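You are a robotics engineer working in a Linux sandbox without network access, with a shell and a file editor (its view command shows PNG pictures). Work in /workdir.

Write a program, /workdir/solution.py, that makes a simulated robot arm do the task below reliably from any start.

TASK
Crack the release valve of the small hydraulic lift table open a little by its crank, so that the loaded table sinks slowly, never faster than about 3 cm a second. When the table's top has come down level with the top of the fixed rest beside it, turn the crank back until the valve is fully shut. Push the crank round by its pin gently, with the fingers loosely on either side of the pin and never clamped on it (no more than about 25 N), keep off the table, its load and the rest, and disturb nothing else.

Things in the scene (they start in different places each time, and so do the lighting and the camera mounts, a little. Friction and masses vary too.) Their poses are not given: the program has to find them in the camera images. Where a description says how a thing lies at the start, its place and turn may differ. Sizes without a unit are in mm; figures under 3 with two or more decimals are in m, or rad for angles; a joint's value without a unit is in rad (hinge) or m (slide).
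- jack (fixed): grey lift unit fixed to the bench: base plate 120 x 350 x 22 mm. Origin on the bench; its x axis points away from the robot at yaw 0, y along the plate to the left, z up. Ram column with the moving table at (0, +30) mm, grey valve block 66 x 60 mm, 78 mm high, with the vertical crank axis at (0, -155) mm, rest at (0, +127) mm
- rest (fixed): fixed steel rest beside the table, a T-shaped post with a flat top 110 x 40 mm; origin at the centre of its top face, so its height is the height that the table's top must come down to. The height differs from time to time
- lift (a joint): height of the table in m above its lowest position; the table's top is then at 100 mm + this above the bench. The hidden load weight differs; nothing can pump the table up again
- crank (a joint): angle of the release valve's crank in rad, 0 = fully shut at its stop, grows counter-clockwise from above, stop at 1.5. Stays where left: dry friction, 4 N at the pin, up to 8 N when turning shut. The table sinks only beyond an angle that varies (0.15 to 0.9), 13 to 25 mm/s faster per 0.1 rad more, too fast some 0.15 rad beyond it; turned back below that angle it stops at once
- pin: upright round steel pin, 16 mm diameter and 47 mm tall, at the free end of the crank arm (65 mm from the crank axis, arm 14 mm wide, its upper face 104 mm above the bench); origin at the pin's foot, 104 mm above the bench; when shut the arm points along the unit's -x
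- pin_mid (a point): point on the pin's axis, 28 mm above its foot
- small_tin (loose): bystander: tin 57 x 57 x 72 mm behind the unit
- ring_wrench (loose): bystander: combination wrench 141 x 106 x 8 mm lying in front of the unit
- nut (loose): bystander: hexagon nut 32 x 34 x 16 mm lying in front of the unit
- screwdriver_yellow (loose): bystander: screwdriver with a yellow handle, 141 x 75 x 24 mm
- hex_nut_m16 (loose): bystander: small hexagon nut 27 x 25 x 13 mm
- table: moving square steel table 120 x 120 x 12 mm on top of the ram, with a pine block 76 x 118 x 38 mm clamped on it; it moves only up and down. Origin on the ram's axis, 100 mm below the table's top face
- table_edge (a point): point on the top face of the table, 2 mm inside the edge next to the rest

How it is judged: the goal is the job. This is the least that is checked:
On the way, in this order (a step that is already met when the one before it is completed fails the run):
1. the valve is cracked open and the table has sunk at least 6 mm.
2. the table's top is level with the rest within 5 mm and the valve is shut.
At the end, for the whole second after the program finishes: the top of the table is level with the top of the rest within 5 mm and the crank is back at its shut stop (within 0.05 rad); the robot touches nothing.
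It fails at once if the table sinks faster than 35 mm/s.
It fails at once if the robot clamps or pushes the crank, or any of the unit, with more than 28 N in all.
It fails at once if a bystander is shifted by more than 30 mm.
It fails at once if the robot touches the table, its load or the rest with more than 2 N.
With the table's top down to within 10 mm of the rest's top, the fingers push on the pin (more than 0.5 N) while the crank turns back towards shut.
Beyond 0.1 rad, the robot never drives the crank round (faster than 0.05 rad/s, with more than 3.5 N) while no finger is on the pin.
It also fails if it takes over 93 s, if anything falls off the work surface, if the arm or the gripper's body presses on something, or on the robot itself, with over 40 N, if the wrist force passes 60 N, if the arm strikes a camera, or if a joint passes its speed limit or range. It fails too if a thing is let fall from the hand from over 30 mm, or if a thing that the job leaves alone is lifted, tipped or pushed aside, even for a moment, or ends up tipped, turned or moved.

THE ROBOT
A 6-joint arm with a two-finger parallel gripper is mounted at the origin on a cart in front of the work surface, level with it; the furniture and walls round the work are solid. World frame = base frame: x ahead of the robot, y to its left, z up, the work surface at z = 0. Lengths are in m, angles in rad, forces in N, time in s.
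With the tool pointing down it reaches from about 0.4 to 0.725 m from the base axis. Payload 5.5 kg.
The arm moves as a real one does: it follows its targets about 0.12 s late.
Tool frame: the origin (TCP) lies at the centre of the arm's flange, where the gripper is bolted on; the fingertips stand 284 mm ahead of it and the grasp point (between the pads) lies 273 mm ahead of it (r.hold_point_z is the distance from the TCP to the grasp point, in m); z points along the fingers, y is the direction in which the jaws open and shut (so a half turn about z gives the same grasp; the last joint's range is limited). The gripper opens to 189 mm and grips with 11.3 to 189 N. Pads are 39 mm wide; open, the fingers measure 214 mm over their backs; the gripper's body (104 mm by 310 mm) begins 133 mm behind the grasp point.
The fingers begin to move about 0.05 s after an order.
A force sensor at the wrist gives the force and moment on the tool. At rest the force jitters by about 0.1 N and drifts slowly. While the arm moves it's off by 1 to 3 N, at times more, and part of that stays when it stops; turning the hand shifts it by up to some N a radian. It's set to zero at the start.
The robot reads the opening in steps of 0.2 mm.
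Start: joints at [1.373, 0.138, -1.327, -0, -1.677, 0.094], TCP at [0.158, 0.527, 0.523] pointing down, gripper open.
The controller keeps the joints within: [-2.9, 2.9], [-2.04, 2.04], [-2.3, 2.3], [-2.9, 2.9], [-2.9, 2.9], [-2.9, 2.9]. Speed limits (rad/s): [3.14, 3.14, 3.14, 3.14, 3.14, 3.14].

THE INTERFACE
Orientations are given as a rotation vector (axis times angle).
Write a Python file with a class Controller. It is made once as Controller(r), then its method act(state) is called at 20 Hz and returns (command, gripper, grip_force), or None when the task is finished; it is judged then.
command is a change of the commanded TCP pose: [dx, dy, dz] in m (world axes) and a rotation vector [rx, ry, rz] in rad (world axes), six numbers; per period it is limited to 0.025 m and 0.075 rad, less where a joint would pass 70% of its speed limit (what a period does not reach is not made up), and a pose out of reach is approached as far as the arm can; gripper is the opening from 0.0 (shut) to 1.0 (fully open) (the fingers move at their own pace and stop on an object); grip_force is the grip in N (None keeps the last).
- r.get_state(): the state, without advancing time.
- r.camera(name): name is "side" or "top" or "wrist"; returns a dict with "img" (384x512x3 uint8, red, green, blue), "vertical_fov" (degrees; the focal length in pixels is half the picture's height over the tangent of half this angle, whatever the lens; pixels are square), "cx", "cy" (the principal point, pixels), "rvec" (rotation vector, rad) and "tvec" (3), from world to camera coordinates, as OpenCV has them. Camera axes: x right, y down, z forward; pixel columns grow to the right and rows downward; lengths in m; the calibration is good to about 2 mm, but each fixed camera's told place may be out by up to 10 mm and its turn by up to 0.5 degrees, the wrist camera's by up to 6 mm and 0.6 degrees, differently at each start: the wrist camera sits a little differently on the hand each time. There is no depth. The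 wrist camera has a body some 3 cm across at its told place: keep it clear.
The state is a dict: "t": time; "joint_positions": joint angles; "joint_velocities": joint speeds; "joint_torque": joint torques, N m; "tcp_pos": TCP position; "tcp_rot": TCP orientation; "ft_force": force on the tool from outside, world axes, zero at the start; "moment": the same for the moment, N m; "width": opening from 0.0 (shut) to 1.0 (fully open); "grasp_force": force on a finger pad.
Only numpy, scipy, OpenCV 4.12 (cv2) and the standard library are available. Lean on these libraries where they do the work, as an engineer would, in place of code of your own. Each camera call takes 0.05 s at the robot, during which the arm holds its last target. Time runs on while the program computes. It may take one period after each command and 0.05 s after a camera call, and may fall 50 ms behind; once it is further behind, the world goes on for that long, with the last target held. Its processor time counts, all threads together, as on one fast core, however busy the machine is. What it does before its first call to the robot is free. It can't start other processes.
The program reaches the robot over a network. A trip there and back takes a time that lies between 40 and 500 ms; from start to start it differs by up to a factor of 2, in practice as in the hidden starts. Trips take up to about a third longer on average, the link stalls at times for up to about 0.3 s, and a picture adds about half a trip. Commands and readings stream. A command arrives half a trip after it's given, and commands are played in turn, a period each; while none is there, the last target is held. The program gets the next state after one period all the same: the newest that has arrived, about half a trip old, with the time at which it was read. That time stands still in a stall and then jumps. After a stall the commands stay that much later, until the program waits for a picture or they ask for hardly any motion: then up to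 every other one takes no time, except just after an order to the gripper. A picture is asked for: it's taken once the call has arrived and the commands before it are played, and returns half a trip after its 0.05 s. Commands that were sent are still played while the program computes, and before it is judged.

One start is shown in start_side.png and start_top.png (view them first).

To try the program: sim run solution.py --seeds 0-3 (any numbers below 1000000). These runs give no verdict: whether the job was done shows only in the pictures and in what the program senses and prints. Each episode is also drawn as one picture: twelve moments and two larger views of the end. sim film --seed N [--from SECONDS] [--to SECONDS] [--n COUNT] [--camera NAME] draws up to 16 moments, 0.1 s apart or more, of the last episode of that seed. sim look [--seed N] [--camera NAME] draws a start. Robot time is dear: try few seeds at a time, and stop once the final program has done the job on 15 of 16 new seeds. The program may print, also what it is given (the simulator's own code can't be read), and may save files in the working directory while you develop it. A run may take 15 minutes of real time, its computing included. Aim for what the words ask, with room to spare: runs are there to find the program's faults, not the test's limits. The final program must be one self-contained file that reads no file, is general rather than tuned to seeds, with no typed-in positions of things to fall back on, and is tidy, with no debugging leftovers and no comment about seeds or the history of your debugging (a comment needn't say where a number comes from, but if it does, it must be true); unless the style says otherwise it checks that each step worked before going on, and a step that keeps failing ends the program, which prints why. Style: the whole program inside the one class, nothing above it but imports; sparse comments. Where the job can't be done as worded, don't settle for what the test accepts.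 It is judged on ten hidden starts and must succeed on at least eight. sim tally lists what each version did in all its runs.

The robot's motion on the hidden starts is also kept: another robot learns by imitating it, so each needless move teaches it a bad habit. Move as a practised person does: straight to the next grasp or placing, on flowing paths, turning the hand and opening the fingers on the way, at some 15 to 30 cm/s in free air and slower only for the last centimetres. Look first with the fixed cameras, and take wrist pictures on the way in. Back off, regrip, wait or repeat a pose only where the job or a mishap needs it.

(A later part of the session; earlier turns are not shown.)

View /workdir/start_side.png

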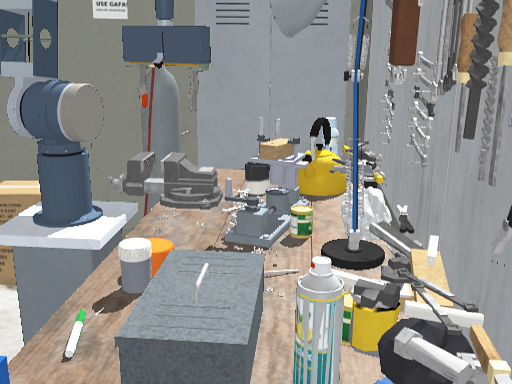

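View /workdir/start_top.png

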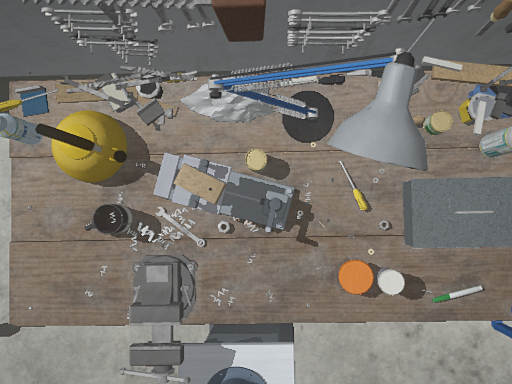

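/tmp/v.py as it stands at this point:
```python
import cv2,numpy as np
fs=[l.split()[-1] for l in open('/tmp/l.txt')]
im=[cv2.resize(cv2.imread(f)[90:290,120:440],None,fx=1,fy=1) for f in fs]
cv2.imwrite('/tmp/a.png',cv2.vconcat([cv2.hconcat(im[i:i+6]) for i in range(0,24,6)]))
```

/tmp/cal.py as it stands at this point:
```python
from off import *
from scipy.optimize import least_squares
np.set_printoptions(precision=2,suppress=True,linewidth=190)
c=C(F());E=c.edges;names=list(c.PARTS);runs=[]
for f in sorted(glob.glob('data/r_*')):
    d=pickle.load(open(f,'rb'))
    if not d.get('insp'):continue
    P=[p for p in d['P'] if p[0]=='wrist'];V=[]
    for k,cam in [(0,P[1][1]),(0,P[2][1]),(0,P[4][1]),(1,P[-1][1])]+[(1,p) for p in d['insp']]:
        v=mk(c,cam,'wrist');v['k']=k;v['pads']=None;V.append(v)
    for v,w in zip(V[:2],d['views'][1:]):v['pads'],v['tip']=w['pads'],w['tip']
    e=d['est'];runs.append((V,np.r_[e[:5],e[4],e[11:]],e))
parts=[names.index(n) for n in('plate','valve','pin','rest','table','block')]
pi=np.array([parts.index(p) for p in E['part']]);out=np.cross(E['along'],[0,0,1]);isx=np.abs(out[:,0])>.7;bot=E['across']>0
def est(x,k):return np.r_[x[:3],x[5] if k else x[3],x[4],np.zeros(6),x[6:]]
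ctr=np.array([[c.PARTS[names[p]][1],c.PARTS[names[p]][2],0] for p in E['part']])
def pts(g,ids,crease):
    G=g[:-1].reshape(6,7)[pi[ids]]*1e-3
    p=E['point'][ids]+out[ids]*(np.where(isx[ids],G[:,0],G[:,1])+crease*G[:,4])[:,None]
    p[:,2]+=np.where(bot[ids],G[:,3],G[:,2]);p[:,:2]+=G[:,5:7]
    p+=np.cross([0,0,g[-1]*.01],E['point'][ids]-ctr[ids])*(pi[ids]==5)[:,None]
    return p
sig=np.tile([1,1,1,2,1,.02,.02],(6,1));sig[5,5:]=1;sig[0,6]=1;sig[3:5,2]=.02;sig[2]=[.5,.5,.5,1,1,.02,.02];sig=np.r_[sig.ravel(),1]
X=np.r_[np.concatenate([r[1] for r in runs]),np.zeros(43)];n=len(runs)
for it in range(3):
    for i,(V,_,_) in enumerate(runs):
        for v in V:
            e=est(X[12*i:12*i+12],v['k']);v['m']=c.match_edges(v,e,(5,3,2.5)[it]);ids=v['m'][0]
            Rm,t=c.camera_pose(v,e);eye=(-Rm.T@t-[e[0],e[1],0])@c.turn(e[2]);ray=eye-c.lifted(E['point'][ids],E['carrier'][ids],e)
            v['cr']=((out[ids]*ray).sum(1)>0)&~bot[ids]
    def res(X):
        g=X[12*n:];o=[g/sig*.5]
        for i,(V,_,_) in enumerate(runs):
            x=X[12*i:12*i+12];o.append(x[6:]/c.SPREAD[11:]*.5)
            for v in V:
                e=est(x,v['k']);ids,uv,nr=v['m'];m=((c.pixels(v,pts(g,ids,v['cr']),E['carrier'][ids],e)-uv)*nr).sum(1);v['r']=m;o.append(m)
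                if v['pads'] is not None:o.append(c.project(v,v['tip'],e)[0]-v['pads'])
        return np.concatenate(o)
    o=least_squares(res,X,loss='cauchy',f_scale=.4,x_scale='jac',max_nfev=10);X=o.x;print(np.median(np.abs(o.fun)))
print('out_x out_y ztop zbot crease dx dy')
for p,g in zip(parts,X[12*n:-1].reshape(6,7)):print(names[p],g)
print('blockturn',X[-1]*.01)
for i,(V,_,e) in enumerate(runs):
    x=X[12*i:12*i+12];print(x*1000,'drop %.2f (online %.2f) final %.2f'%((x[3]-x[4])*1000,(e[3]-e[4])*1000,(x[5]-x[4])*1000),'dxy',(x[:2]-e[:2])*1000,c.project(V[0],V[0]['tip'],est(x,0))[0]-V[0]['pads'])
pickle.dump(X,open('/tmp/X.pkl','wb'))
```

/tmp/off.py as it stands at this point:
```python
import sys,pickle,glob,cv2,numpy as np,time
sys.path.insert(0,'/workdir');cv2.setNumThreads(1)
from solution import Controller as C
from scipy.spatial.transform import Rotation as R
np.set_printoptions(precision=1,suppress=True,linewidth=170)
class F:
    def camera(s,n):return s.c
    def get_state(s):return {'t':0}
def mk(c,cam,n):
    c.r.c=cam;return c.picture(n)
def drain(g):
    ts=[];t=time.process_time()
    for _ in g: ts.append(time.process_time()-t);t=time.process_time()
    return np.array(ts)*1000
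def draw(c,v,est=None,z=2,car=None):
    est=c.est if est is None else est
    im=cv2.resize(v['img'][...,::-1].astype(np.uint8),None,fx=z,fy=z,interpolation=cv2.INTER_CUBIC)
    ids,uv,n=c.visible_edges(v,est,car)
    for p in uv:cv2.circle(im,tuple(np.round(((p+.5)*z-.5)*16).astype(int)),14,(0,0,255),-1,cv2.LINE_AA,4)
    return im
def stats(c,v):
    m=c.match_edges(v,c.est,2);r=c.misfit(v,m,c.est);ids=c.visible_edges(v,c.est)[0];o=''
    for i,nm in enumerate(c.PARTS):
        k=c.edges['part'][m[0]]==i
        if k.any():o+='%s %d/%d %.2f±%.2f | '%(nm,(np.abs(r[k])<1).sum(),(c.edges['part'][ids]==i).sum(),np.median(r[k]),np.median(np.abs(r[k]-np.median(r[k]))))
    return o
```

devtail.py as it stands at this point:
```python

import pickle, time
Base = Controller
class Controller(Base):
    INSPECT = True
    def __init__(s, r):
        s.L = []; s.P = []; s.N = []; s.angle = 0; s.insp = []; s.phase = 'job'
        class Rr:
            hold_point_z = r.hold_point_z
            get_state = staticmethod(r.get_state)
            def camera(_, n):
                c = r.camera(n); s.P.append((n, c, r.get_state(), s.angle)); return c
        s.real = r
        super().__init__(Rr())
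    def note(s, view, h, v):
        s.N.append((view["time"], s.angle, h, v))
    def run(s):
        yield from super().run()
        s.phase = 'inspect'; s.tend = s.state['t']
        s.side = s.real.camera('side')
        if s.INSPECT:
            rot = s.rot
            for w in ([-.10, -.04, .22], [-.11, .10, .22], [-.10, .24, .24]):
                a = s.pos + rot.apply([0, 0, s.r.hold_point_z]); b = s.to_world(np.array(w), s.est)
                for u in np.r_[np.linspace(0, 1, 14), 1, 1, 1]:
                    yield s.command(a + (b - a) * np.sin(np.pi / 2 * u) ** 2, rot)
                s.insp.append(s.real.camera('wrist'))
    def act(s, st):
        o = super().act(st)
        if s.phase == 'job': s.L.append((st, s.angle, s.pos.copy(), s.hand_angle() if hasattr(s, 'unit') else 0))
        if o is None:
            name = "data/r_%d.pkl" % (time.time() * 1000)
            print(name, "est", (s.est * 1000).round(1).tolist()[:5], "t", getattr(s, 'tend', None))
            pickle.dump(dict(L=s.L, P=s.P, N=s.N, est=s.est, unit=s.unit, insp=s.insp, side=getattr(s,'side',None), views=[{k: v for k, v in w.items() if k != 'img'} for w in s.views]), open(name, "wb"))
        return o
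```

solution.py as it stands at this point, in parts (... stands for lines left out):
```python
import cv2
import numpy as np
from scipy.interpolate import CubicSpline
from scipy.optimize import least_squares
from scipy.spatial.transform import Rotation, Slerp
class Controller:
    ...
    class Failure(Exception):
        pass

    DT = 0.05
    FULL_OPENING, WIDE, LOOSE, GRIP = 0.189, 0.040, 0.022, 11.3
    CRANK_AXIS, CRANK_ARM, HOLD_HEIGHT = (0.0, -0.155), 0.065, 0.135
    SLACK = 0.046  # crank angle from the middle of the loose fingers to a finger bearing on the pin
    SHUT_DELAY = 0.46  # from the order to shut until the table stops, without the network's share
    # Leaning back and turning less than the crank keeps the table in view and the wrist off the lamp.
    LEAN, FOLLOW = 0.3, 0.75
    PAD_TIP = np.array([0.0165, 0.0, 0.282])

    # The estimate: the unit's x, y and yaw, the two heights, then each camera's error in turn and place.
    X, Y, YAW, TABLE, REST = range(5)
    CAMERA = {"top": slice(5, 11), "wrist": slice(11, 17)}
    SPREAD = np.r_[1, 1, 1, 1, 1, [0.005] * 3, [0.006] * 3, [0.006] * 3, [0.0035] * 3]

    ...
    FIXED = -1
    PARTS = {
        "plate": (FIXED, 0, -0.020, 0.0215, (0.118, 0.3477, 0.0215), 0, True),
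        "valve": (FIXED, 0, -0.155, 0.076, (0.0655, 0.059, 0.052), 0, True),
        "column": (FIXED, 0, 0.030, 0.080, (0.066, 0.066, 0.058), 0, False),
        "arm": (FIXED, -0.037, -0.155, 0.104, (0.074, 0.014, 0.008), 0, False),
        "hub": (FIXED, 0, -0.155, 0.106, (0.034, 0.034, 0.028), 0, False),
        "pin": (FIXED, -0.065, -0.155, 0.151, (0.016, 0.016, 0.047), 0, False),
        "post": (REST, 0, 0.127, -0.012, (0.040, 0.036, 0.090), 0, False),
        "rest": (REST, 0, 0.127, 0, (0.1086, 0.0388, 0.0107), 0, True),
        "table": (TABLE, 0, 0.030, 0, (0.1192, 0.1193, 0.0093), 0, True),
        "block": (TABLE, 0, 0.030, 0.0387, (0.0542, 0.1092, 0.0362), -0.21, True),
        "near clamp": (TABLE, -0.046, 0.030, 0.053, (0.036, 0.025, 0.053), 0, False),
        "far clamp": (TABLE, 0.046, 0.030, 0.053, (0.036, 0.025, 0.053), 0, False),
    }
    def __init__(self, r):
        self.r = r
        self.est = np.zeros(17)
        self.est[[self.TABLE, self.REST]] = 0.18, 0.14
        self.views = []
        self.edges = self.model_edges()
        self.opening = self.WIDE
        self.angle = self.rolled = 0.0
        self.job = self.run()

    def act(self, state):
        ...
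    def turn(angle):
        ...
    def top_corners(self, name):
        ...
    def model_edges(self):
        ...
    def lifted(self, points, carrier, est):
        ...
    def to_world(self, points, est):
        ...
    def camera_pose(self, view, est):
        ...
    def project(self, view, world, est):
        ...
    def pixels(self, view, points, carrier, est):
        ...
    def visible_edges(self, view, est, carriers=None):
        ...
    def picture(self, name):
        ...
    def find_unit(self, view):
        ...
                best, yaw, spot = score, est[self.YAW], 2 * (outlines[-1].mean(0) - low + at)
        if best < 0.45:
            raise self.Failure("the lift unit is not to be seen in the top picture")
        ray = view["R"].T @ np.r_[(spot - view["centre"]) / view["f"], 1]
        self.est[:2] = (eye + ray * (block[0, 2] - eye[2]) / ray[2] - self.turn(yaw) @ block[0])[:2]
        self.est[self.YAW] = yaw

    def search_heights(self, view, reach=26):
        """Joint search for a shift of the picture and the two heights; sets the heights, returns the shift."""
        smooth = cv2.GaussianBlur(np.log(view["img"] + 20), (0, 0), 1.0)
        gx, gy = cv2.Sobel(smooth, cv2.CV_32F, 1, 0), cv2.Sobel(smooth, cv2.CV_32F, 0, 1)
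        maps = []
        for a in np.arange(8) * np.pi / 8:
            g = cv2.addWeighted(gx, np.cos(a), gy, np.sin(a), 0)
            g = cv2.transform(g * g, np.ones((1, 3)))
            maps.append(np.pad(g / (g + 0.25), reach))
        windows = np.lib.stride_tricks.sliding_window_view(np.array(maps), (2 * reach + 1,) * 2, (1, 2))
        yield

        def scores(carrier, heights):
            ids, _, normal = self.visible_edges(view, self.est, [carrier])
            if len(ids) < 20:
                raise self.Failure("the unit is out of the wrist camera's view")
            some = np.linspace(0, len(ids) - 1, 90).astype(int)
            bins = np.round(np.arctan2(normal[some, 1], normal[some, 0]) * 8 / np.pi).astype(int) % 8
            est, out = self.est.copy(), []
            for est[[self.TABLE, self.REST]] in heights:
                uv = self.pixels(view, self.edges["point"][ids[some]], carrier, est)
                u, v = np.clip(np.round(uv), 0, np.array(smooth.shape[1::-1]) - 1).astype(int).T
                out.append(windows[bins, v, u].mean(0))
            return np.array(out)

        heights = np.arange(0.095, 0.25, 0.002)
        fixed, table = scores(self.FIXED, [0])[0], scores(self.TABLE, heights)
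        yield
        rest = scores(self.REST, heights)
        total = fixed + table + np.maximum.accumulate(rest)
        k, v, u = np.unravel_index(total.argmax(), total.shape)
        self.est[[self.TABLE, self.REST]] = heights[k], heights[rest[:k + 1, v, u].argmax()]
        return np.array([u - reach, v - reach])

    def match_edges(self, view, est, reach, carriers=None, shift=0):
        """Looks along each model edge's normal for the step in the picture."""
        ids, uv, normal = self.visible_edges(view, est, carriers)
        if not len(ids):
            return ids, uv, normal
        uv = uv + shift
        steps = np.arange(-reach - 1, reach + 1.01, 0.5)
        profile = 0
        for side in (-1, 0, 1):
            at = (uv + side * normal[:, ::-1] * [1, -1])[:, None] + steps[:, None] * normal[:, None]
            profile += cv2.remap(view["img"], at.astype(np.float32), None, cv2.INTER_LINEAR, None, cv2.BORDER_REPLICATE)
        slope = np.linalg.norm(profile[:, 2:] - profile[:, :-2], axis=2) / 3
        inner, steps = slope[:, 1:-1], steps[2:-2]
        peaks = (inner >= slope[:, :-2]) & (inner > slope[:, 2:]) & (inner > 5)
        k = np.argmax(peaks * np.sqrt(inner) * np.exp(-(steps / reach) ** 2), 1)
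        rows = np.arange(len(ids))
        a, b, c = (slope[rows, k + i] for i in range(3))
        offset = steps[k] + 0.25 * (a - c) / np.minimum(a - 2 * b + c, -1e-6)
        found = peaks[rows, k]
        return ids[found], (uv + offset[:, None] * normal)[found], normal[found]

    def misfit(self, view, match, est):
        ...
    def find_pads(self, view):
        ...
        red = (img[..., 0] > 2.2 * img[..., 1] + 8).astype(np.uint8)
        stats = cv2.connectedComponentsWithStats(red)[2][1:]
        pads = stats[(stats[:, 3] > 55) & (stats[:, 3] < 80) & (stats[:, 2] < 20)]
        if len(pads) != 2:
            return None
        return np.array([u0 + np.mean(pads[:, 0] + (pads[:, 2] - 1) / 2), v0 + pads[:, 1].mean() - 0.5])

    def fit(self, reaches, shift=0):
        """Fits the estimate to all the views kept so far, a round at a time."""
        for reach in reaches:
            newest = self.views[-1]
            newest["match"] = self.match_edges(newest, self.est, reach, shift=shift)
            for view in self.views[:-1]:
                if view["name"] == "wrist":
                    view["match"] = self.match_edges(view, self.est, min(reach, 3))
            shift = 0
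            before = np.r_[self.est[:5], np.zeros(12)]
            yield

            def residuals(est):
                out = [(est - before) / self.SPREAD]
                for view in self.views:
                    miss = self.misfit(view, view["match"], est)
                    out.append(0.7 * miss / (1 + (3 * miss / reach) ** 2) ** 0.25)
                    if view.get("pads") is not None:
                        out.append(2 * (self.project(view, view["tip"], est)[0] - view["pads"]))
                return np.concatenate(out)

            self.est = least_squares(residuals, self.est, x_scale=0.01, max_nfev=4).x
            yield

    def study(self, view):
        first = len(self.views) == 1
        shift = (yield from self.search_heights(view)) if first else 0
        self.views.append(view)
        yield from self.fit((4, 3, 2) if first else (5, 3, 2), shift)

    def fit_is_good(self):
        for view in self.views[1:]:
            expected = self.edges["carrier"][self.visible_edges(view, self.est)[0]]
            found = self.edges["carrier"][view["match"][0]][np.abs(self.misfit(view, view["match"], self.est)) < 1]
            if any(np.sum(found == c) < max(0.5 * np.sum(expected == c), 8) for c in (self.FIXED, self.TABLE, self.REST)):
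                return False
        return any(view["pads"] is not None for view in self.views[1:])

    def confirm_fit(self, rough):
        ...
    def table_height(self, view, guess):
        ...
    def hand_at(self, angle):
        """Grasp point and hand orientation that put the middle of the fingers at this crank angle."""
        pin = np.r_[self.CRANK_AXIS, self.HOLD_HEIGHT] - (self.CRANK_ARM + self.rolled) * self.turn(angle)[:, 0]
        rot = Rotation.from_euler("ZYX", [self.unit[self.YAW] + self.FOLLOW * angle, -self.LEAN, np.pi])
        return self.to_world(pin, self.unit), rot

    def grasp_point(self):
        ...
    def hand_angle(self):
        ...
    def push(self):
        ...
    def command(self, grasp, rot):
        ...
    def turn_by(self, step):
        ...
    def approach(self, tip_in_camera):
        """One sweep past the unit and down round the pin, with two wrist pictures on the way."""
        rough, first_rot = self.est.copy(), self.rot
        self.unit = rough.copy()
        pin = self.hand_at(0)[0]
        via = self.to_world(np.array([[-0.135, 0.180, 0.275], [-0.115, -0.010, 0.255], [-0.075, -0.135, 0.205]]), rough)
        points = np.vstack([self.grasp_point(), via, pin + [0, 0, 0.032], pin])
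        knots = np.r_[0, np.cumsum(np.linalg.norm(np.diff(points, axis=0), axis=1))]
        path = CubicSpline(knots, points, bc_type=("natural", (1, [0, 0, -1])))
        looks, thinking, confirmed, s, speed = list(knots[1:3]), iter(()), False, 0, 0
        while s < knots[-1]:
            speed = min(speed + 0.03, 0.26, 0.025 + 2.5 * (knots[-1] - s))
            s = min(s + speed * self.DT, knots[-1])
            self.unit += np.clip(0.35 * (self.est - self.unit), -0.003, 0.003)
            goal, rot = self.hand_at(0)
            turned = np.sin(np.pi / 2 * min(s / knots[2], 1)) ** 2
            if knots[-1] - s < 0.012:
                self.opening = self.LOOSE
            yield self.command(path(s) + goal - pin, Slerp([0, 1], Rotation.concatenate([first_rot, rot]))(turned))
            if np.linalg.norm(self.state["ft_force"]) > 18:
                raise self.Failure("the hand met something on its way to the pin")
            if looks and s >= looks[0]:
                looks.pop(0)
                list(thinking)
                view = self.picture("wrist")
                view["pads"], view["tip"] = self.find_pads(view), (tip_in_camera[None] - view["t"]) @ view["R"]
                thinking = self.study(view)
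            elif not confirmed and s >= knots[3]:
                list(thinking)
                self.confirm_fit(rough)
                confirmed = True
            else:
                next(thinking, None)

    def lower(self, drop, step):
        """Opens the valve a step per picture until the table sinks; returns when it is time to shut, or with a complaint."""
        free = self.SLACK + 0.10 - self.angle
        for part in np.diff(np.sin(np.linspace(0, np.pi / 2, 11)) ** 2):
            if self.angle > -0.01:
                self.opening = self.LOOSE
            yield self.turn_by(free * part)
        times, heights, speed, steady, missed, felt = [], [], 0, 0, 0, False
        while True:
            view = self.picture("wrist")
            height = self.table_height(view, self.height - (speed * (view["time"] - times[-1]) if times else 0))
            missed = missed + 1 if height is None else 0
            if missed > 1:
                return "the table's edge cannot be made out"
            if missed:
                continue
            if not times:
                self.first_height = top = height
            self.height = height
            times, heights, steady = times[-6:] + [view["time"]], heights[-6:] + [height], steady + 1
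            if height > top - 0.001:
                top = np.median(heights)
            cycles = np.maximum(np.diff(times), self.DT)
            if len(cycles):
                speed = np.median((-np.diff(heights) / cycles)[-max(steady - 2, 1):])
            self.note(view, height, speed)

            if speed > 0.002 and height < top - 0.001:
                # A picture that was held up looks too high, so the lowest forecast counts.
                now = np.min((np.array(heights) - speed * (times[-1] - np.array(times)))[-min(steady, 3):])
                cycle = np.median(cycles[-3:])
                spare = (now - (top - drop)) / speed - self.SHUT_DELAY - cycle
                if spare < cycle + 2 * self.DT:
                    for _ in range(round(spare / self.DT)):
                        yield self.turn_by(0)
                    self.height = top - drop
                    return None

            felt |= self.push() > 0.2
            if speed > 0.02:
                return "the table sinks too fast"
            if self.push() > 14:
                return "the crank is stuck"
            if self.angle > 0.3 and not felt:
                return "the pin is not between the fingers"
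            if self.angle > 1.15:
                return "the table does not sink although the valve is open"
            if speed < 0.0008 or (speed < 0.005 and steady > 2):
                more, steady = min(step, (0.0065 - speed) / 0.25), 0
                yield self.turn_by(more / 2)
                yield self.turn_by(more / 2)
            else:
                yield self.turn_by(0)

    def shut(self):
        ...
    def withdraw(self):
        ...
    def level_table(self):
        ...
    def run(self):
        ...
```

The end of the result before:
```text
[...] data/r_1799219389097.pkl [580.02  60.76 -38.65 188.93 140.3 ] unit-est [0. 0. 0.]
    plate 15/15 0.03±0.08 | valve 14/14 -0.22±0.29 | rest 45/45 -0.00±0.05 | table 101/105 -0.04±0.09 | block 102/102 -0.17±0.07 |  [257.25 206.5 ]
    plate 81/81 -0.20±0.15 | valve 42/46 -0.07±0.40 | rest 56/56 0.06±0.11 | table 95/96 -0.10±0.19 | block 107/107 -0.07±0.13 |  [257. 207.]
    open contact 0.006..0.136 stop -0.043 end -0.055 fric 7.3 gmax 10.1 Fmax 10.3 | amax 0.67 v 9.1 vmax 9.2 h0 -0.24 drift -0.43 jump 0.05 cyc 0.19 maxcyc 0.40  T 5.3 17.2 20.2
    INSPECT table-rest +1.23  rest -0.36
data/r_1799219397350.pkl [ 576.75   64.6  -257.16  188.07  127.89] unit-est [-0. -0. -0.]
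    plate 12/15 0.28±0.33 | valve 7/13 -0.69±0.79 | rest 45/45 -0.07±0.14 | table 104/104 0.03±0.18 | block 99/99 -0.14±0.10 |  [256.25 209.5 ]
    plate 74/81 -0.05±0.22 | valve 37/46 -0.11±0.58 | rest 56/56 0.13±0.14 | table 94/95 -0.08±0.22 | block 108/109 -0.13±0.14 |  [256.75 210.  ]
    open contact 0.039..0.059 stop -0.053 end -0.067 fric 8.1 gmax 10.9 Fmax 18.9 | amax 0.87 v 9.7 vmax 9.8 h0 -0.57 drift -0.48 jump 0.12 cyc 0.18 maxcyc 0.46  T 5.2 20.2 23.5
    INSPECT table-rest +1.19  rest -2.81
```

```bash
cd /workdir; cat > /tmp/mc.py <<'E'
from off import *
from scipy.optimize import least_squares
import itertools
a=np.linspace(0,6.283,60);x=np.array([.598,-.281,.563,-.246,-.312,.085])
rim=R.from_euler('ZY',x[3:5]).apply(np.c_[0*a,np.cos(a),np.sin(a)]*x[5]);ax=R.from_euler('ZY',x[3:5]).apply([1,0,0])
L=np.vstack([x[:3]+rim*k+ax*t for k,t in((1,0),(.5,0),(.9,.025),(.75,.05),(.4,.08))])
def fk(q):
    r=R.identity();p=np.zeros(3);fr=[]
    for i,(a_,o_,s) in enumerate(zip('zyyzyz',[[0,0,0],[0,0,.2933],[0,0,.3725],[0,.0124,.4993],[0,0,0],[0,-.0638,0]],[1,1,-1,1,-1,1])):
        p=p+r.apply(o_);r=r*R.from_euler(a_,s*q[i]);fr.append((p,r))
    return p+r.apply([0,0,.1921]),r*R.from_euler('z',np.pi),fr
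d=pickle.load(open(sorted(glob.glob('data/p_*'))[0],'rb'));c=C(F());v=mk(c,d['wrist'],'wrist')
T=R.from_rotvec(d['st']['tcp_rot']).as_matrix();Rc=v['R']@T;pc=T.T@(-v['R'].T@v['t']-d['st']['tcp_pos'])
for mode,k in(('fix',.75),('ad',.75),('ad',.65)):
    print(mode,k);c.FOLLOW=k
    for ux,uy,yaw in itertools.product((.535,.605),(.01,.07),(-.39,.11)):
        c.unit=c.est.copy();c.unit[:5]=ux,uy,yaw,.20,.14;c.rolled=0;pin=c.hand_at(0)[0];c.LEAN=.3 if mode=='fix' else np.interp(np.hypot(*pin[:2]),(.43,.55),(.22,.42));o=[]
        for th in(0,.5,1.0):
            c.rolled=th*.003;g,q_=c.hand_at(th);p=g-q_.apply([0,0,.273])
            q=least_squares(lambda q:np.r_[fk(q)[0]-p,(fk(q)[1]*q_.inv()).as_rotvec()],[-.1,0,-1.6,0,-1.6,-.3]).x
            P,r=fk(q)[2][4];l=r.inv().apply(L-P)
            cl=np.hypot(np.maximum(np.hypot(l[:,0],l[:,2])-.05,0),np.maximum(np.abs(l[:,1])-.09,0)).min()
            v['R']=Rc@q_.as_matrix().T;v['t']=-v['R']@(p+q_.apply(pc));ids=c.visible_edges(v,c.unit,[3])[0]
            o.append('lamp %3.0f j3 %.2f pts %3d'%(cl*1000,q[2],len(ids)))
        print('  ',ux,uy,yaw,'lean %.2f'%c.LEAN,' | '.join(o))
E
python3 /tmp/mc.py
cat > /tmp/sd.py <<'E'
from off import *
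ims=[]
for f in sorted(glob.glob('data/r_*'))[-4:]:
    d=pickle.load(open(f,'rb'))
    a=cv2.resize(d['side']['img'][140:200,225:305,::-1],None,fx=6,fy=6,interpolation=cv2.INTER_CUBIC)
    b=cv2.resize(d['insp'][2]['img'][40:220,200:440,::-1],None,fx=2,fy=2,interpolation=cv2.INTER_CUBIC)
    e=cv2.resize(d['insp'][1]['img'][20:200,130:370,::-1],None,fx=2,fy=2,interpolation=cv2.INTER_CUBIC)
    ims.append(cv2.vconcat([a,b,e]))
cv2.imwrite('/tmp/a.png',cv2.hconcat(ims))
E
python3 /tmp/sd.py
sed -i "s/'valve','pin','rest'/'valve','column','rest'/" /tmp/cal.py; OMP_NUM_THREADS=1 python3 /tmp/cal.py
```

View /tmp/a.png

```text
fix 0.75
   0.535 0.01 -0.39 lean 0.30 lamp 292 j3 -2.23 pts 109 | lamp 282 j3 -2.18 pts  81 | lamp 210 j3 -2.03 pts  42
   0.535 0.01 0.11 lean 0.30 lamp 200 j3 -1.99 pts 109 | lamp 128 j3 -1.83 pts  81 | lamp  39 j3 -1.60 pts  42
   0.535 0.07 -0.39 lean 0.30 lamp 325 j3 -2.24 pts 109 | lamp 298 j3 -2.23 pts  81 | lamp 255 j3 -2.11 pts  42
   0.535 0.07 0.11 lean 0.30 lamp 217 j3 -2.05 pts 109 | lamp 167 j3 -1.91 pts  81 | lamp  82 j3 -1.70 pts  42
   0.605 0.01 -0.39 lean 0.30 lamp 232 j3 -2.08 pts 109 | lamp 216 j3 -2.04 pts  81 | lamp 158 j3 -1.90 pts  42
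   0.605 0.01 0.11 lean 0.30 lamp 136 j3 -1.84 pts 109 | lamp  74 j3 -1.67 pts  81 | lamp   0 j3 -1.43 pts  42
   0.605 0.07 -0.39 lean 0.30 lamp 272 j3 -2.10 pts 109 | lamp 235 j3 -2.09 pts  81 | lamp 192 j3 -1.97 pts  42
   0.605 0.07 0.11 lean 0.30 lamp 154 j3 -1.89 pts 109 | lamp 105 j3 -1.75 pts  81 | lamp  25 j3 -1.52 pts  42
ad 0.75
   0.535 0.01 -0.39 lean 0.22 lamp 255 j3 -2.13 pts 106 | lamp 246 j3 -2.10 pts  77 | lamp 197 j3 -1.98 pts  37
   0.535 0.01 0.11 lean 0.35 lamp 221 j3 -2.05 pts 111 | lamp 133 j3 -1.86 pts  85 | lamp  42 j3 -1.61 pts  47
   0.535 0.07 -0.39 lean 0.22 lamp 289 j3 -2.15 pts 106 | lamp 264 j3 -2.14 pts  77 | lamp 228 j3 -2.04 pts  37
   0.535 0.07 0.11 lean 0.33 lamp 229 j3 -2.08 pts 110 | lamp 174 j3 -1.93 pts  83 | lamp  81 j3 -1.71 pts  44
   0.605 0.01 -0.39 lean 0.33 lamp 247 j3 -2.12 pts 110 | lamp 231 j3 -2.08 pts  83 | lamp 164 j3 -1.92 pts  44
   0.605 0.01 0.11 lean 0.42 lamp 184 j3 -1.97 pts 110 | lamp  87 j3 -1.76 pts  92 | lamp   0 j3 -1.46 pts  56
   0.605 0.07 -0.39 lean 0.32 lamp 279 j3 -2.12 pts 110 | lamp 242 j3 -2.11 pts  82 | lamp 198 j3 -1.98 pts  43
   0.605 0.07 0.11 lean 0.42 lamp 203 j3 -2.03 pts 110 | lamp 132 j3 -1.84 pts  92 | lamp  23 j3 -1.57 pts  56
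ad 0.65
   0.535 0.01 -0.39 lean 0.22 lamp 255 j3 -2.13 pts 106 | lamp 247 j3 -2.10 pts  78 | lamp 206 j3 -2.00 pts  43
   0.535 0.01 0.11 lean 0.35 lamp 221 j3 -2.05 pts 111 | lamp 141 j3 -1.88 pts  87 | lamp  56 j3 -1.66 pts  60
   0.535 0.07 -0.39 lean 0.22 lamp 289 j3 -2.15 pts 106 | lamp 266 j3 -2.15 pts  78 | lamp 234 j3 -2.06 pts  43
   0.535 0.07 0.11 lean 0.33 lamp 229 j3 -2.08 pts 110 | lamp 181 j3 -1.94 pts  85 | lamp  97 j3 -1.75 pts  57
   0.605 0.01 -0.39 lean 0.33 lamp 247 j3 -2.12 pts 110 | lamp 232 j3 -2.09 pts  85 | lamp 179 j3 -1.95 pts  57
   0.605 0.01 0.11 lean 0.42 lamp 184 j3 -1.97 pts 110 | lamp  97 j3 -1.78 pts  94 | lamp  10 j3 -1.52 pts  65
   0.605 0.07 -0.39 lean 0.32 lamp 279 j3 -2.12 pts 110 | lamp 245 j3 -2.12 pts  84 | lamp 207 j3 -2.01 pts  57
   0.605 0.07 0.11 lean 0.42 lamp 203 j3 -2.03 pts 110 | lamp 141 j3 -1.86 pts  94 | lamp  43 j3 -1.62 pts  65
0.19636459295018
0.1740504419740876
0.16773572537691103
out_x out_y ztop zbot crease dx dy
plate [ 0.12  0.18 -0.21  0.   -0.1   0.35  0.04]
valve [ 0.13  0.1  -0.1  -1.02 -0.87  0.47  0.  ]
column [-0. -0.  0.  0. -0.  0.  0.]
rest [ 0.04  0.02 -0.    0.02  0.14  0.03 -0.  ]
table [ 0.01  0.06 -0.   -0.01 -0.18  0.02 -0.  ]
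block [ 0.03 -0.01 -0.12 -0.12 -0.13 -0.1  -0.  ]
blockturn 0.0007059763338066479
[560.39  33.6   78.39 177.24 139.5  136.5   -6.22   0.51 -10.16  -4.26   0.8    0.01] drop 37.74 (online 39.85) final -3.00 dxy [-1.53 -0.29] [ 0.28 -2.26]
[ 574.14   38.6  -295.1   180.06  134.58  131.82   -4.33   -4.89  -11.46    2.28    2.36   -0.51] drop 45.48 (online 48.17) final -2.76 dxy [-1.96 -0.38] [-0.69 -1.92]
[560.35  21.27 -68.74 178.01 131.96 129.77  -5.66  -2.41  -8.35   0.59  -1.07  -1.89] drop 46.05 (online 47.89) final -2.19 dxy [-1.37 -0.4 ] [-0.02 -1.62]
[ 549.19   39.59 -264.86  176.45  126.19  123.85   -1.77    6.64   -0.95   -0.99    4.83    2.63] drop 50.26 (online 51.87) final -2.34 dxy [-0.04  0.08] [-1.04  0.56]
[ 593.62   50.36 -265.99  178.78  130.7   132.18   -1.98    8.65   -6.61   -1.17   -2.7    -1.6 ] drop 48.08 (online 47.90) final 1.48 dxy [ 0.37 -0.44] [-0.5   0.43]
[542.21  28.18 -92.53 174.46 123.86 125.08  -9.9   -1.43  -9.59   0.43  -2.12  -1.76] drop 50.60 (online 50.24) final 1.22 dxy [-0.22 -0.07] [ 0.15 -0.37]
[580.69  60.51 -39.59 189.34 140.69 141.94   1.74   5.55 -11.12  -0.22   0.97   3.06] drop 48.65 (online 48.63) final 1.26 dxy [ 0.68 -0.25] [-0.28  0.96]
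[ 578.36   64.54 -256.56  185.03  125.24  126.38   -7.51    4.46   -2.76   -0.06    1.31   -4.65] drop 59.79 (online 60.19) final 1.14 dxy [ 1.62 -0.06] [0.54 1.81]
```

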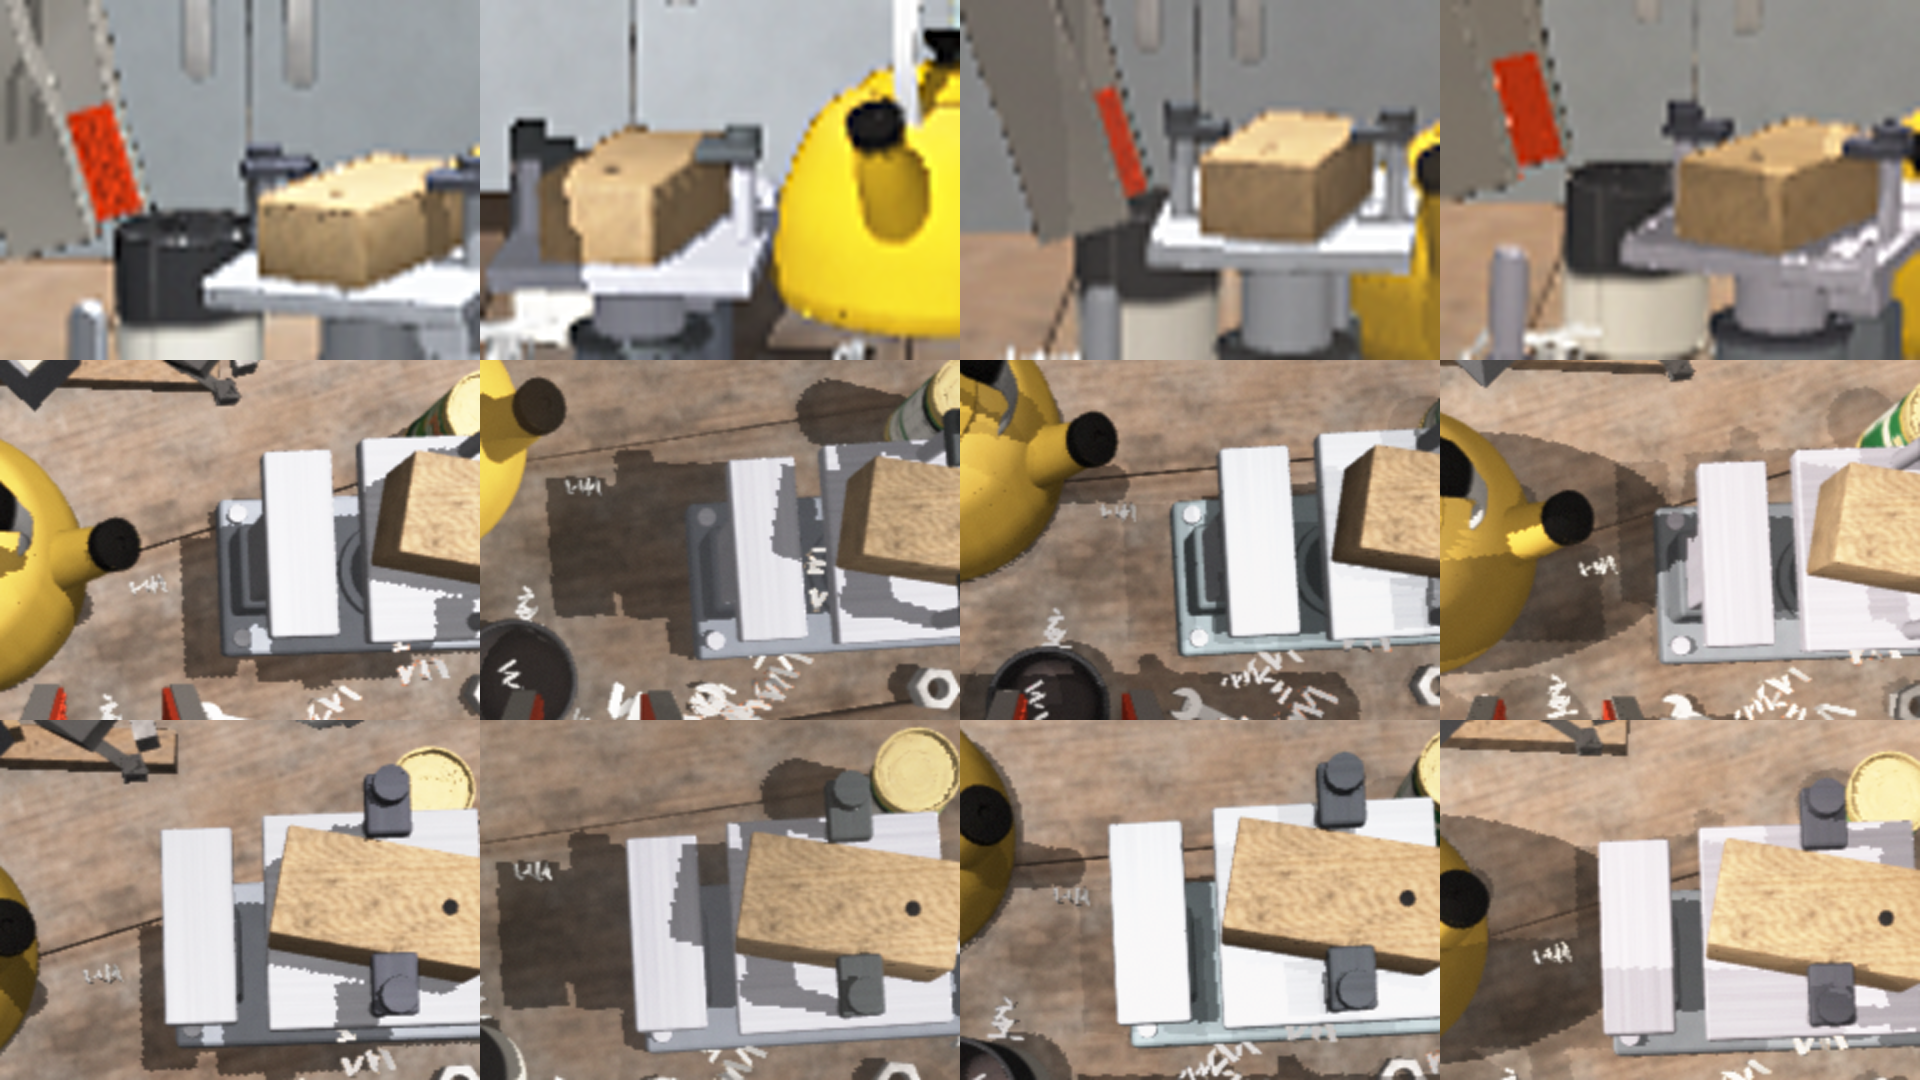

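```bash
cd /workdir; python3 - <<'E'
s=open('solution.py').read()
def rep(a,b):
    global s
    assert a in s,a
    s=s.replace(a,b)
rep('''    # Leaning back and turning less than the crank keeps the table in view and the wrist off the lamp.
    LEAN, FOLLOW = 0.3, 0.75
''','''    FOLLOW = 0.65  # the hand turns less than the crank: the table stays in view and the wrist off the lamp
''')
rep("SHUT_DELAY = 0.46","SHUT_DELAY = 0.40")
rep("-self.LEAN, np.pi","-self.lean, np.pi")
rep("self.angle = self.rolled = 0.0","self.angle = self.rolled = self.lean = 0.0")
rep('''        self.r = r
''','''        cv2.setNumThreads(1)
        self.r = r
''')
rep('''        pin = self.hand_at(0)[0]
''','''        pin = self.hand_at(0)[0]
        self.lean = np.interp(np.hypot(*pin[:2]), (0.43, 0.55), (0.22, 0.42))
''')
rep('''            s = min(s + speed * self.DT, knots[-1])
''','''            if confirmed and np.linalg.norm((self.est - self.unit)[:2]) > 0.004:
                speed = 0
            s = min(s + speed * self.DT, knots[-1])
''')
rep('''            if self.angle > -0.01:
                self.opening = self.LOOSE
''','''            if self.angle < 0:
                self.rolled /= 2
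            else:
                self.opening = self.LOOSE
''')
rep('''            self.note(view, height, speed)
''','')
rep('''            newest = self.views[-1]
            newest["match"]''','''            newest = self.views[-1]
            newest["match"]''')
open('solution.py','w').write(s)
d=open('devtail.py').read()
d=d.replace('''    def note(s, view, h, v):
        s.N.append((view["time"], s.angle, h, v))
''','''    def table_height(s, view, guess):
        h = super().table_height(view, guess)
        if h is None: print("missed", view["time"])
        elif s.opening == s.LOOSE: s.N.append((view["time"], s.angle, h, (s.N[-2][2] - h) / (view["time"] - s.N[-2][0]) if len(s.N) > 1 else 0))
        return h
    def fit_is_good(s):
        ok = super().fit_is_good()
        if not ok: print("fit not good")
        return ok
''')
open('devtail.py','w').write(d)
E
cat > /tmp/rob.py <<'E'
from off import *
import solution
np.set_printoptions(precision=1,suppress=True,linewidth=190)
rng=np.random.default_rng(0)
ref=pickle.load(open(sorted(glob.glob('data/p_*'))[0],'rb'))['top']
mm=cv2.minMaxLoc;sc=[]
def spy(a):
    o=mm(a);sc.append(o[1]);return o
cv2.minMaxLoc=spy
for f in [l.split()[-1] for l in open('/tmp/l.txt')]+['start_top.png']:
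    c=C(F());v=mk(c,dict(ref,img=cv2.imread(f)[...,::-1]),'top');sc.clear();c.find_unit(v);c.views=[v];drain(c.fit((5,3,2)))
    r=c.misfit(v,v['match'],c.est);print('score %.2f inl %.2f'%(max(sc),(np.abs(r)<1).sum()/len(c.visible_edges(v,c.est)[0])),c.est[:5]*1000)
for f in sorted(glob.glob('data/r_*'))[1:]:
    d=pickle.load(open(f,'rb'));P=d['P'];out=[]
    for trial in range(8):
        c=C(F());top=dict(P[1][1]);top['tvec']=top['tvec']+rng.uniform(-.009,.009,3)*(trial>1);v=mk(c,top,'top');c.find_unit(v);c.views=[v];drain(c.fit((5,3,2)))
        for k in ((0,1) if trial%2==0 else (1,0)):
            v=mk(c,P[2+k][1],'wrist');v['pads']=c.find_pads(v);v['tip']=d['views'][1+k]['tip'];drain(c.study(v))
        out.append('%s %.1f/%.1f'%('ok' if c.fit_is_good() else 'BAD',(c.est[3]-c.est[4])*1000,c.est[1]*1000))
    L=d['L'];print(out,'Fapp %.1f'%max(np.linalg.norm(l[0]['ft_force']) for l in L if l[1]==0))
E
OMP_NUM_THREADS=1 python3 /tmp/rob.py
```

```text
score 0.79 inl 0.92 [ 549.6    8.5 -240.3  154.8  103.7]
score 0.79 inl 0.90 [ 549.1   50.1 -110.6  180.4  138.7]
score 0.79 inl 0.89 [565.9  46.5  14.  156.8 101.1]
score 0.77 inl 0.98 [ 590.5   61.2 -197.9  179.6  125.6]
score 0.79 inl 0.90 [558.   65.5  34.8 195.1 141.3]
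score 0.76 inl 0.97 [ 567.2   40.7 -301.6  202.4  137.1]
score 0.80 inl 0.96 [ 558.3    0.7 -187.6  153.8  107.1]
score 0.81 inl 0.99 [ 587.9    2.6 -152.9  177.   131.1]
score 0.76 inl 0.92 [ 579.8   14.8 -291.1  165.3  100.8]
score 0.70 inl 0.89 [ 550.6   91.4 -283.2  164.1  106.6]
score 0.82 inl 0.96 [527.   39.7 -94.5 152.7 110.4]
score 0.76 inl 0.90 [ 575.4   60.5 -317.2  152.4  100.8]
score 0.78 inl 0.87 [560.4  57.2 -81.1 161.1 106. ]
score 0.77 inl 0.88 [ 583.9   80.6 -317.7  189.7  129.3]
score 0.81 inl 0.99 [ 549.9   40.5 -118.8  167.9  128. ]
score 0.82 inl 0.92 [ 543.7   29.4 -197.6  164.7  131. ]
score 0.79 inl 0.93 [548.   33.2 -47.  173.9 109.5]
score 0.78 inl 0.83 [ 577.8   39.3 -216.8  157.    95.4]
score 0.74 inl 0.95 [ 586.3   96.7 -290.8  176.   141.7]
score 0.78 inl 0.85 [ 515.3   48.4 -219.6  168.7  103.1]
score 0.75 inl 0.90 [ 602.4   26.4 -113.4  172.6  105.9]
score 0.76 inl 0.84 [ 591.6   26.1 -152.3  176.5  105.6]
score 0.80 inl 0.92 [ 527.7   70.7 -195.5  155.4  120.8]
score 0.79 inl 0.89 [ 499.7   25.1 -217.   154.   104.1]
score 0.77 inl 0.96 [ 547.1   24.6 -286.6  172.9  125.3]
['ok 37.9/33.7', 'ok 37.9/33.7', 'ok 37.9/33.7', 'ok 38.0/33.7', 'ok 37.9/33.8', 'ok 37.9/33.7', 'ok 38.0/33.7', 'ok 37.9/33.7'] Fapp 9.7
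['ok 46.1/38.9', 'ok 46.1/38.9', 'ok 46.2/38.9', 'ok 46.2/38.9', 'ok 46.1/39.0', 'ok 46.1/38.9', 'ok 46.1/38.9', 'ok 46.1/39.0'] Fapp 13.2
['ok 45.9/21.6', 'ok 45.9/21.6', 'ok 45.9/21.6', 'ok 46.0/21.6', 'ok 45.9/21.6', 'ok 45.9/21.6', 'ok 45.9/21.6', 'ok 45.8/21.6'] Fapp 6.5
['ok 49.7/39.5', 'ok 49.7/39.5', 'ok 49.7/39.6', 'ok 49.7/39.5', 'BAD 54.6/38.4', 'ok 49.7/39.6', 'BAD 36.9/43.3', 'ok 49.7/39.6'] Fapp 7.6
['ok 47.9/50.8', 'ok 47.9/50.8', 'ok 48.0/50.8', 'ok 47.8/50.8', 'ok 47.8/50.8', 'ok 47.9/50.8', 'ok 47.9/50.8', 'ok 47.9/50.8'] Fapp 6.8
['ok 50.2/28.2', 'ok 50.2/28.2', 'ok 50.3/28.3', 'ok 50.2/28.2', 'ok 50.3/28.2', 'ok 50.2/28.2', 'ok 50.2/28.3', 'ok 50.3/28.2'] Fapp 8.7
['ok 48.6/60.8', 'ok 48.6/60.8', 'ok 48.6/60.7', 'ok 48.6/60.8', 'ok 48.6/60.8', 'ok 48.6/60.7', 'ok 48.6/60.8', 'ok 48.6/60.8'] Fapp 8.6
['ok 60.2/64.6', 'ok 60.0/64.7', 'ok 60.0/64.7', 'ok 60.0/64.7', 'ok 60.0/64.7', 'ok 60.0/64.7', 'ok 58.0/66.5', 'ok 60.0/64.7'] Fapp 11.7
```

```bash
cd /workdir; sed -i 's/def search_heights(self, view, reach=26)/def search_heights(self, view, reach=34)/' solution.py; cat > /tmp/rob.py <<'E'
from off import *
np.set_printoptions(precision=0,suppress=True,linewidth=190)
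rng=np.random.default_rng(0)
def frac(c):
    o=[]
    for v in c.views[1:]:
        ex=c.edges['carrier'][c.visible_edges(v,c.est)[0]];fo=c.edges['carrier'][v['match'][0]][np.abs(c.misfit(v,v['match'],c.est))<1]
        o+=[np.sum(fo==k)/max(np.sum(ex==k),1) for k in(-1,3,4)]
    return np.array(o)*100
for f in sorted(glob.glob('data/r_*'))[-int(sys.argv[1]):]:
    d=pickle.load(open(f,'rb'));P=d['P'];out=[]
    for trial in range(7):
        c=C(F());top=dict(P[1][1]);top['tvec']=top['tvec']+rng.uniform(-.012,.012,3)*(trial>0);v=mk(c,top,'top');c.find_unit(v);c.views=[v];drain(c.fit((5,3,2)));e0=c.est.copy()
        for k in (0,1):
            v=mk(c,P[2+k][1],'wrist');v['pads']=c.find_pads(v);v['tip']=d['views'][1+k]['tip'];drain(c.study(v))
        dr=(c.est[3]-c.est[4])*1000
        if trial==0:d0=dr
        if trial==0 or abs(dr-d0)>.4 or not c.fit_is_good():print(trial,c.fit_is_good(),'%.1f'%dr,frac(c),'top err',(e0-c.est)[:3]*1000)
L=d['L'];g=np.array([l[0]['tcp_pos']+R.from_rotvec(l[0]['tcp_rot']).apply([0,0,.273]) for l in L[:100]]);t=np.array([l[0]['t'] for l in L[:100]])
print(np.linalg.norm(np.diff(g,axis=0),axis=1)/np.maximum(np.diff(t),1e-3)*100);print(np.array([np.linalg.norm(l[0]['ft_force']) for l in L[:100]]))
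E
OMP_NUM_THREADS=1 python3 /tmp/rob.py 8
```

```text
0 True 37.9 [ 96.  96. 100.  97. 100. 100.] top err [-3. 12. -1.]
3 False 44.5 [96. 60.  2. 78. 70. 80.] top err [ 6. 17. -1.]
0 True 46.1 [ 86.  98. 100.  90.  99. 100.] top err [ 7.  1. -7.]
0 True 45.9 [ 97.  97. 100.  94.  98. 100.] top err [ 0. -7.  1.]
0 True 49.7 [ 96.  97. 100.  94.  98. 100.] top err [ 6.  7. -3.]
1 False 53.1 [83. 49. 87. 64. 64. 91.] top err [10.  2.  6.]
2 False 46.2 [60. 60. 70. 65. 43. 70.] top err [14. -6. -3.]
3 False 35.3 [44. 50. 96. 57. 59. 34.] top err [15.  5.  4.]
0 True 47.9 [ 96.  97.  93.  95.  98. 100.] top err [ 9. 10.  0.]
2 False 51.3 [66. 66. 29. 67. 63. 59.] top err [17. 15.  5.]
3 False 52.4 [71. 70. 22. 69. 56.  2.] top err [15. 14.  7.]
6 True 47.2 [100.  64.  91.  93.  94. 100.] top err [19. 17.  1.]
0 True 50.2 [ 88.  99.  97.  89. 100.  89.] top err [-2. -7.  2.]
0 True 48.6 [100.  98. 100.  97. 100. 100.] top err [-1. -2. -5.]
0 True 60.2 [ 71. 100. 100.  86.  99. 100.] top err [  2.  -4. -10.]
5 False 58.1 [ 49.  65. 100.  67.  63. 100.] top err [16. -6. -7.]
[ 0.  0.  0.  2.  6. 10. 14. 17. 21. 24. 27. 31. 32. 32. 32. 31. 31. 30. 30. 30. 29. 29. 28. 28. 27. 26. 26. 25. 25. 24. 24. 23. 23. 22. 22. 22. 22. 19.  5.  8. 14. 19. 22. 24. 24. 24. 25.
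 26. 26. 27. 28. 29. 24.  5.  8. 18. 22. 25. 26. 26. 26. 26. 26. 25. 24. 23. 21. 18. 16. 14. 13. 12. 10.  9.  8.  7.  6.  5.  4.  4.  3.  2.  1.  1.  2.  3.  3.  3.  3.  2.  1.  1.  0.  1.
  1.  1.  1.  1.  0.]
[ 0.  0.  0.  2.  2.  2.  3.  2.  3.  3.  2.  2.  0.  1.  1.  2.  3.  1.  2.  1.  1.  2.  4.  3.  4.  4.  3.  3.  3.  3.  4.  4.  3.  4.  5.  6.  5.  5.  9.  4.  2.  2.  4.  5.  6.  6.  5.
  6.  7.  5.  7.  6.  6. 12.  5.  4.  6.  5.  7.  8.  8.  8.  8.  8.  9.  9.  9.  9. 10.  9.  8.  8.  6.  7.  7.  7.  8.  7.  7.  7.  7.  7.  7.  7.  6.  6.  7.  6.  6.  6.  6.  5.  6.  5.
  6.  5.  6.  5.  6.  5.]
```

```bash
cd /workdir; python3 - <<'E'
s=open('solution.py').read()
def rep(a,b):
    global s
    assert a in s,a
    s=s.replace(a,b)
a=s.index("    def search_heights");b=s.index("    def match_edges")
s=s[:a]+'''    def search(self, view, reach=36):
        """Coarse joint search in a wrist picture for the unit's offset and the two heights."""
        smooth = cv2.GaussianBlur(cv2.log(view["img"] + 20), (0, 0), 1.0)
        gx, gy = cv2.Sobel(smooth, cv2.CV_32F, 1, 0), cv2.Sobel(smooth, cv2.CV_32F, 0, 1)
        maps = []
        for a in np.arange(8) * np.pi / 8:
            g = cv2.addWeighted(gx, np.cos(a), gy, np.sin(a), 0)
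            g = cv2.transform(g * g, np.ones((1, 3)))
            maps.append(np.pad(g / (g + 0.25), reach))
        windows = np.lib.stride_tricks.sliding_window_view(np.array(maps), (2 * reach + 1,) * 2, (1, 2))
        offsets, heights = np.linspace(-0.033, 0.033, 67), np.arange(0.095, 0.25, 0.002)
        yield

        def scores(carrier, trials):
            ids, _, normal = self.visible_edges(view, self.est, [carrier])
            if len(ids) < 8:
                return np.zeros((len(trials), len(offsets), len(offsets)))
            some = np.linspace(0, len(ids) - 1, 80).astype(int)
            bins = np.round(np.arctan2(normal[some, 1], normal[some, 0]) * 8 / np.pi).astype(int) % 8
            est, out = self.est.copy(), []
            for height in trials:
                est[[self.TABLE, self.REST]] = height
                world = self.to_world(self.lifted(self.edges["point"][ids[some]], carrier, est), est)
                u, v = np.clip(np.round(self.project(view, world, est)), 0, np.array(smooth.shape[1::-1]) - 1).astype(int).T
                depth = np.mean(world @ view["R"][2]) + view["t"][2]
                shifts = np.clip(np.round(offsets * view["f"] / depth), -reach, reach).astype(int) + reach
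                out.append(windows[bins, v, u].mean(0)[np.ix_(shifts, shifts)])
            return np.array(out)

        total = scores(self.FIXED, [0]) + scores(self.TABLE, heights)
        yield
        rest = scores(self.REST, heights)
        total += np.maximum.accumulate(rest)
        k, v, u = np.unravel_index(total.argmax(), total.shape)
        self.est[:2] += np.linalg.solve(view["R"][:2, :2], offsets[[u, v]])
        self.est[[self.TABLE, self.REST]] = heights[k], heights[rest[:k + 1, v, u].argmax()]

'''+s[b:]
rep("reach, carriers=None, shift=0):","reach, carriers=None):")
rep("        uv = uv + shift\n","")
a=s.index("    def fit(self");b=s.index("            before = np.r_")
s=s[:a]+'''    def fit(self, reaches):
        """Fits the estimate to all the views kept so far, a little per control period."""
        for reach in reaches:
            for view in self.views[1:] or self.views:
                view["match"] = self.match_edges(view, self.est, reach if view is self.views[-1] else min(reach, 3))
'''+s[b:]
a=s.index("    def study(self");b=s.index("    def fit_is_good")
s=s[:a]+'''    def study(self, view):
        if len(self.views) == 1:
            yield from self.search(view)
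        self.views.append(view)
        yield from self.fit((5, 3, 2))

'''+s[b:]
rep('''            if any(np.sum(found == c) < max(0.5 * np.sum(expected == c), 8) for c in (self.FIXED, self.TABLE, self.REST)):
                return False
''','''            for carrier, share in ((self.FIXED, 0.4), (self.TABLE, 0.72), (self.REST, 0.6)):
                if np.sum(found == carrier) < max(share * np.sum(expected == carrier), 4):
                    return False
''')
rep('''["ft_force"]) > 18''','''["ft_force"]) > 25''')
open('solution.py','w').write(s)
E
sed -i 's/range(7)/range(10)/' /tmp/rob.py; OMP_NUM_THREADS=1 python3 /tmp/rob.py 8 | head -30
```

```text
0 True 37.9 [100.  95. 100.  97. 100. 100.] top err [-3. 12. -1.]
0 True 46.1 [ 91.  99. 100.  90.  99. 100.] top err [ 7.  1. -7.]
0 True 45.9 [ 97.  97. 100.  94.  98. 100.] top err [ 0. -7.  1.]
0 True 49.7 [ 96.  97. 100.  94.  98. 100.] top err [ 6.  7. -3.]
0 True 47.9 [ 96.  97.  93.  95.  98. 100.] top err [ 9. 10.  0.]
0 True 50.2 [ 91. 100.  97.  90. 100.  89.] top err [-2. -7.  2.]
0 True 48.6 [100.  98. 100.  97. 100. 100.] top err [-1. -2. -5.]
0 True 59.9 [ 93. 100. 100.  92.  99. 100.] top err [  2.  -4. -11.]
[ 0.  0.  0.  2.  6. 10. 14. 17. 21. 24. 27. 31. 32. 32. 32. 31. 31. 30. 30. 30. 29. 29. 28. 28. 27. 26. 26. 25. 25. 24. 24. 23. 23. 22. 22. 22. 22. 19.  5.  8. 14. 19. 22. 24. 24. 24. 25.
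 26. 26. 27. 28. 29. 24.  5.  8. 18. 22. 25. 26. 26. 26. 26. 26. 25. 24. 23. 21. 18. 16. 14. 13. 12. 10.  9.  8.  7.  6.  5.  4.  4.  3.  2.  1.  1.  2.  3.  3.  3.  3.  2.  1.  1.  0.  1.
  1.  1.  1.  1.  0.]
[ 0.  0.  0.  2.  2.  2.  3.  2.  3.  3.  2.  2.  0.  1.  1.  2.  3.  1.  2.  1.  1.  2.  4.  3.  4.  4.  3.  3.  3.  3.  4.  4.  3.  4.  5.  6.  5.  5.  9.  4.  2.  2.  4.  5.  6.  6.  5.
  6.  7.  5.  7.  6.  6. 12.  5.  4.  6.  5.  7.  8.  8.  8.  8.  8.  9.  9.  9.  9. 10.  9.  8.  8.  6.  7.  7.  7.  8.  7.  7.  7.  7.  7.  7.  7.  6.  6.  7.  6.  6.  6.  6.  5.  6.  5.
  6.  5.  6.  5.  6.  5.]
```

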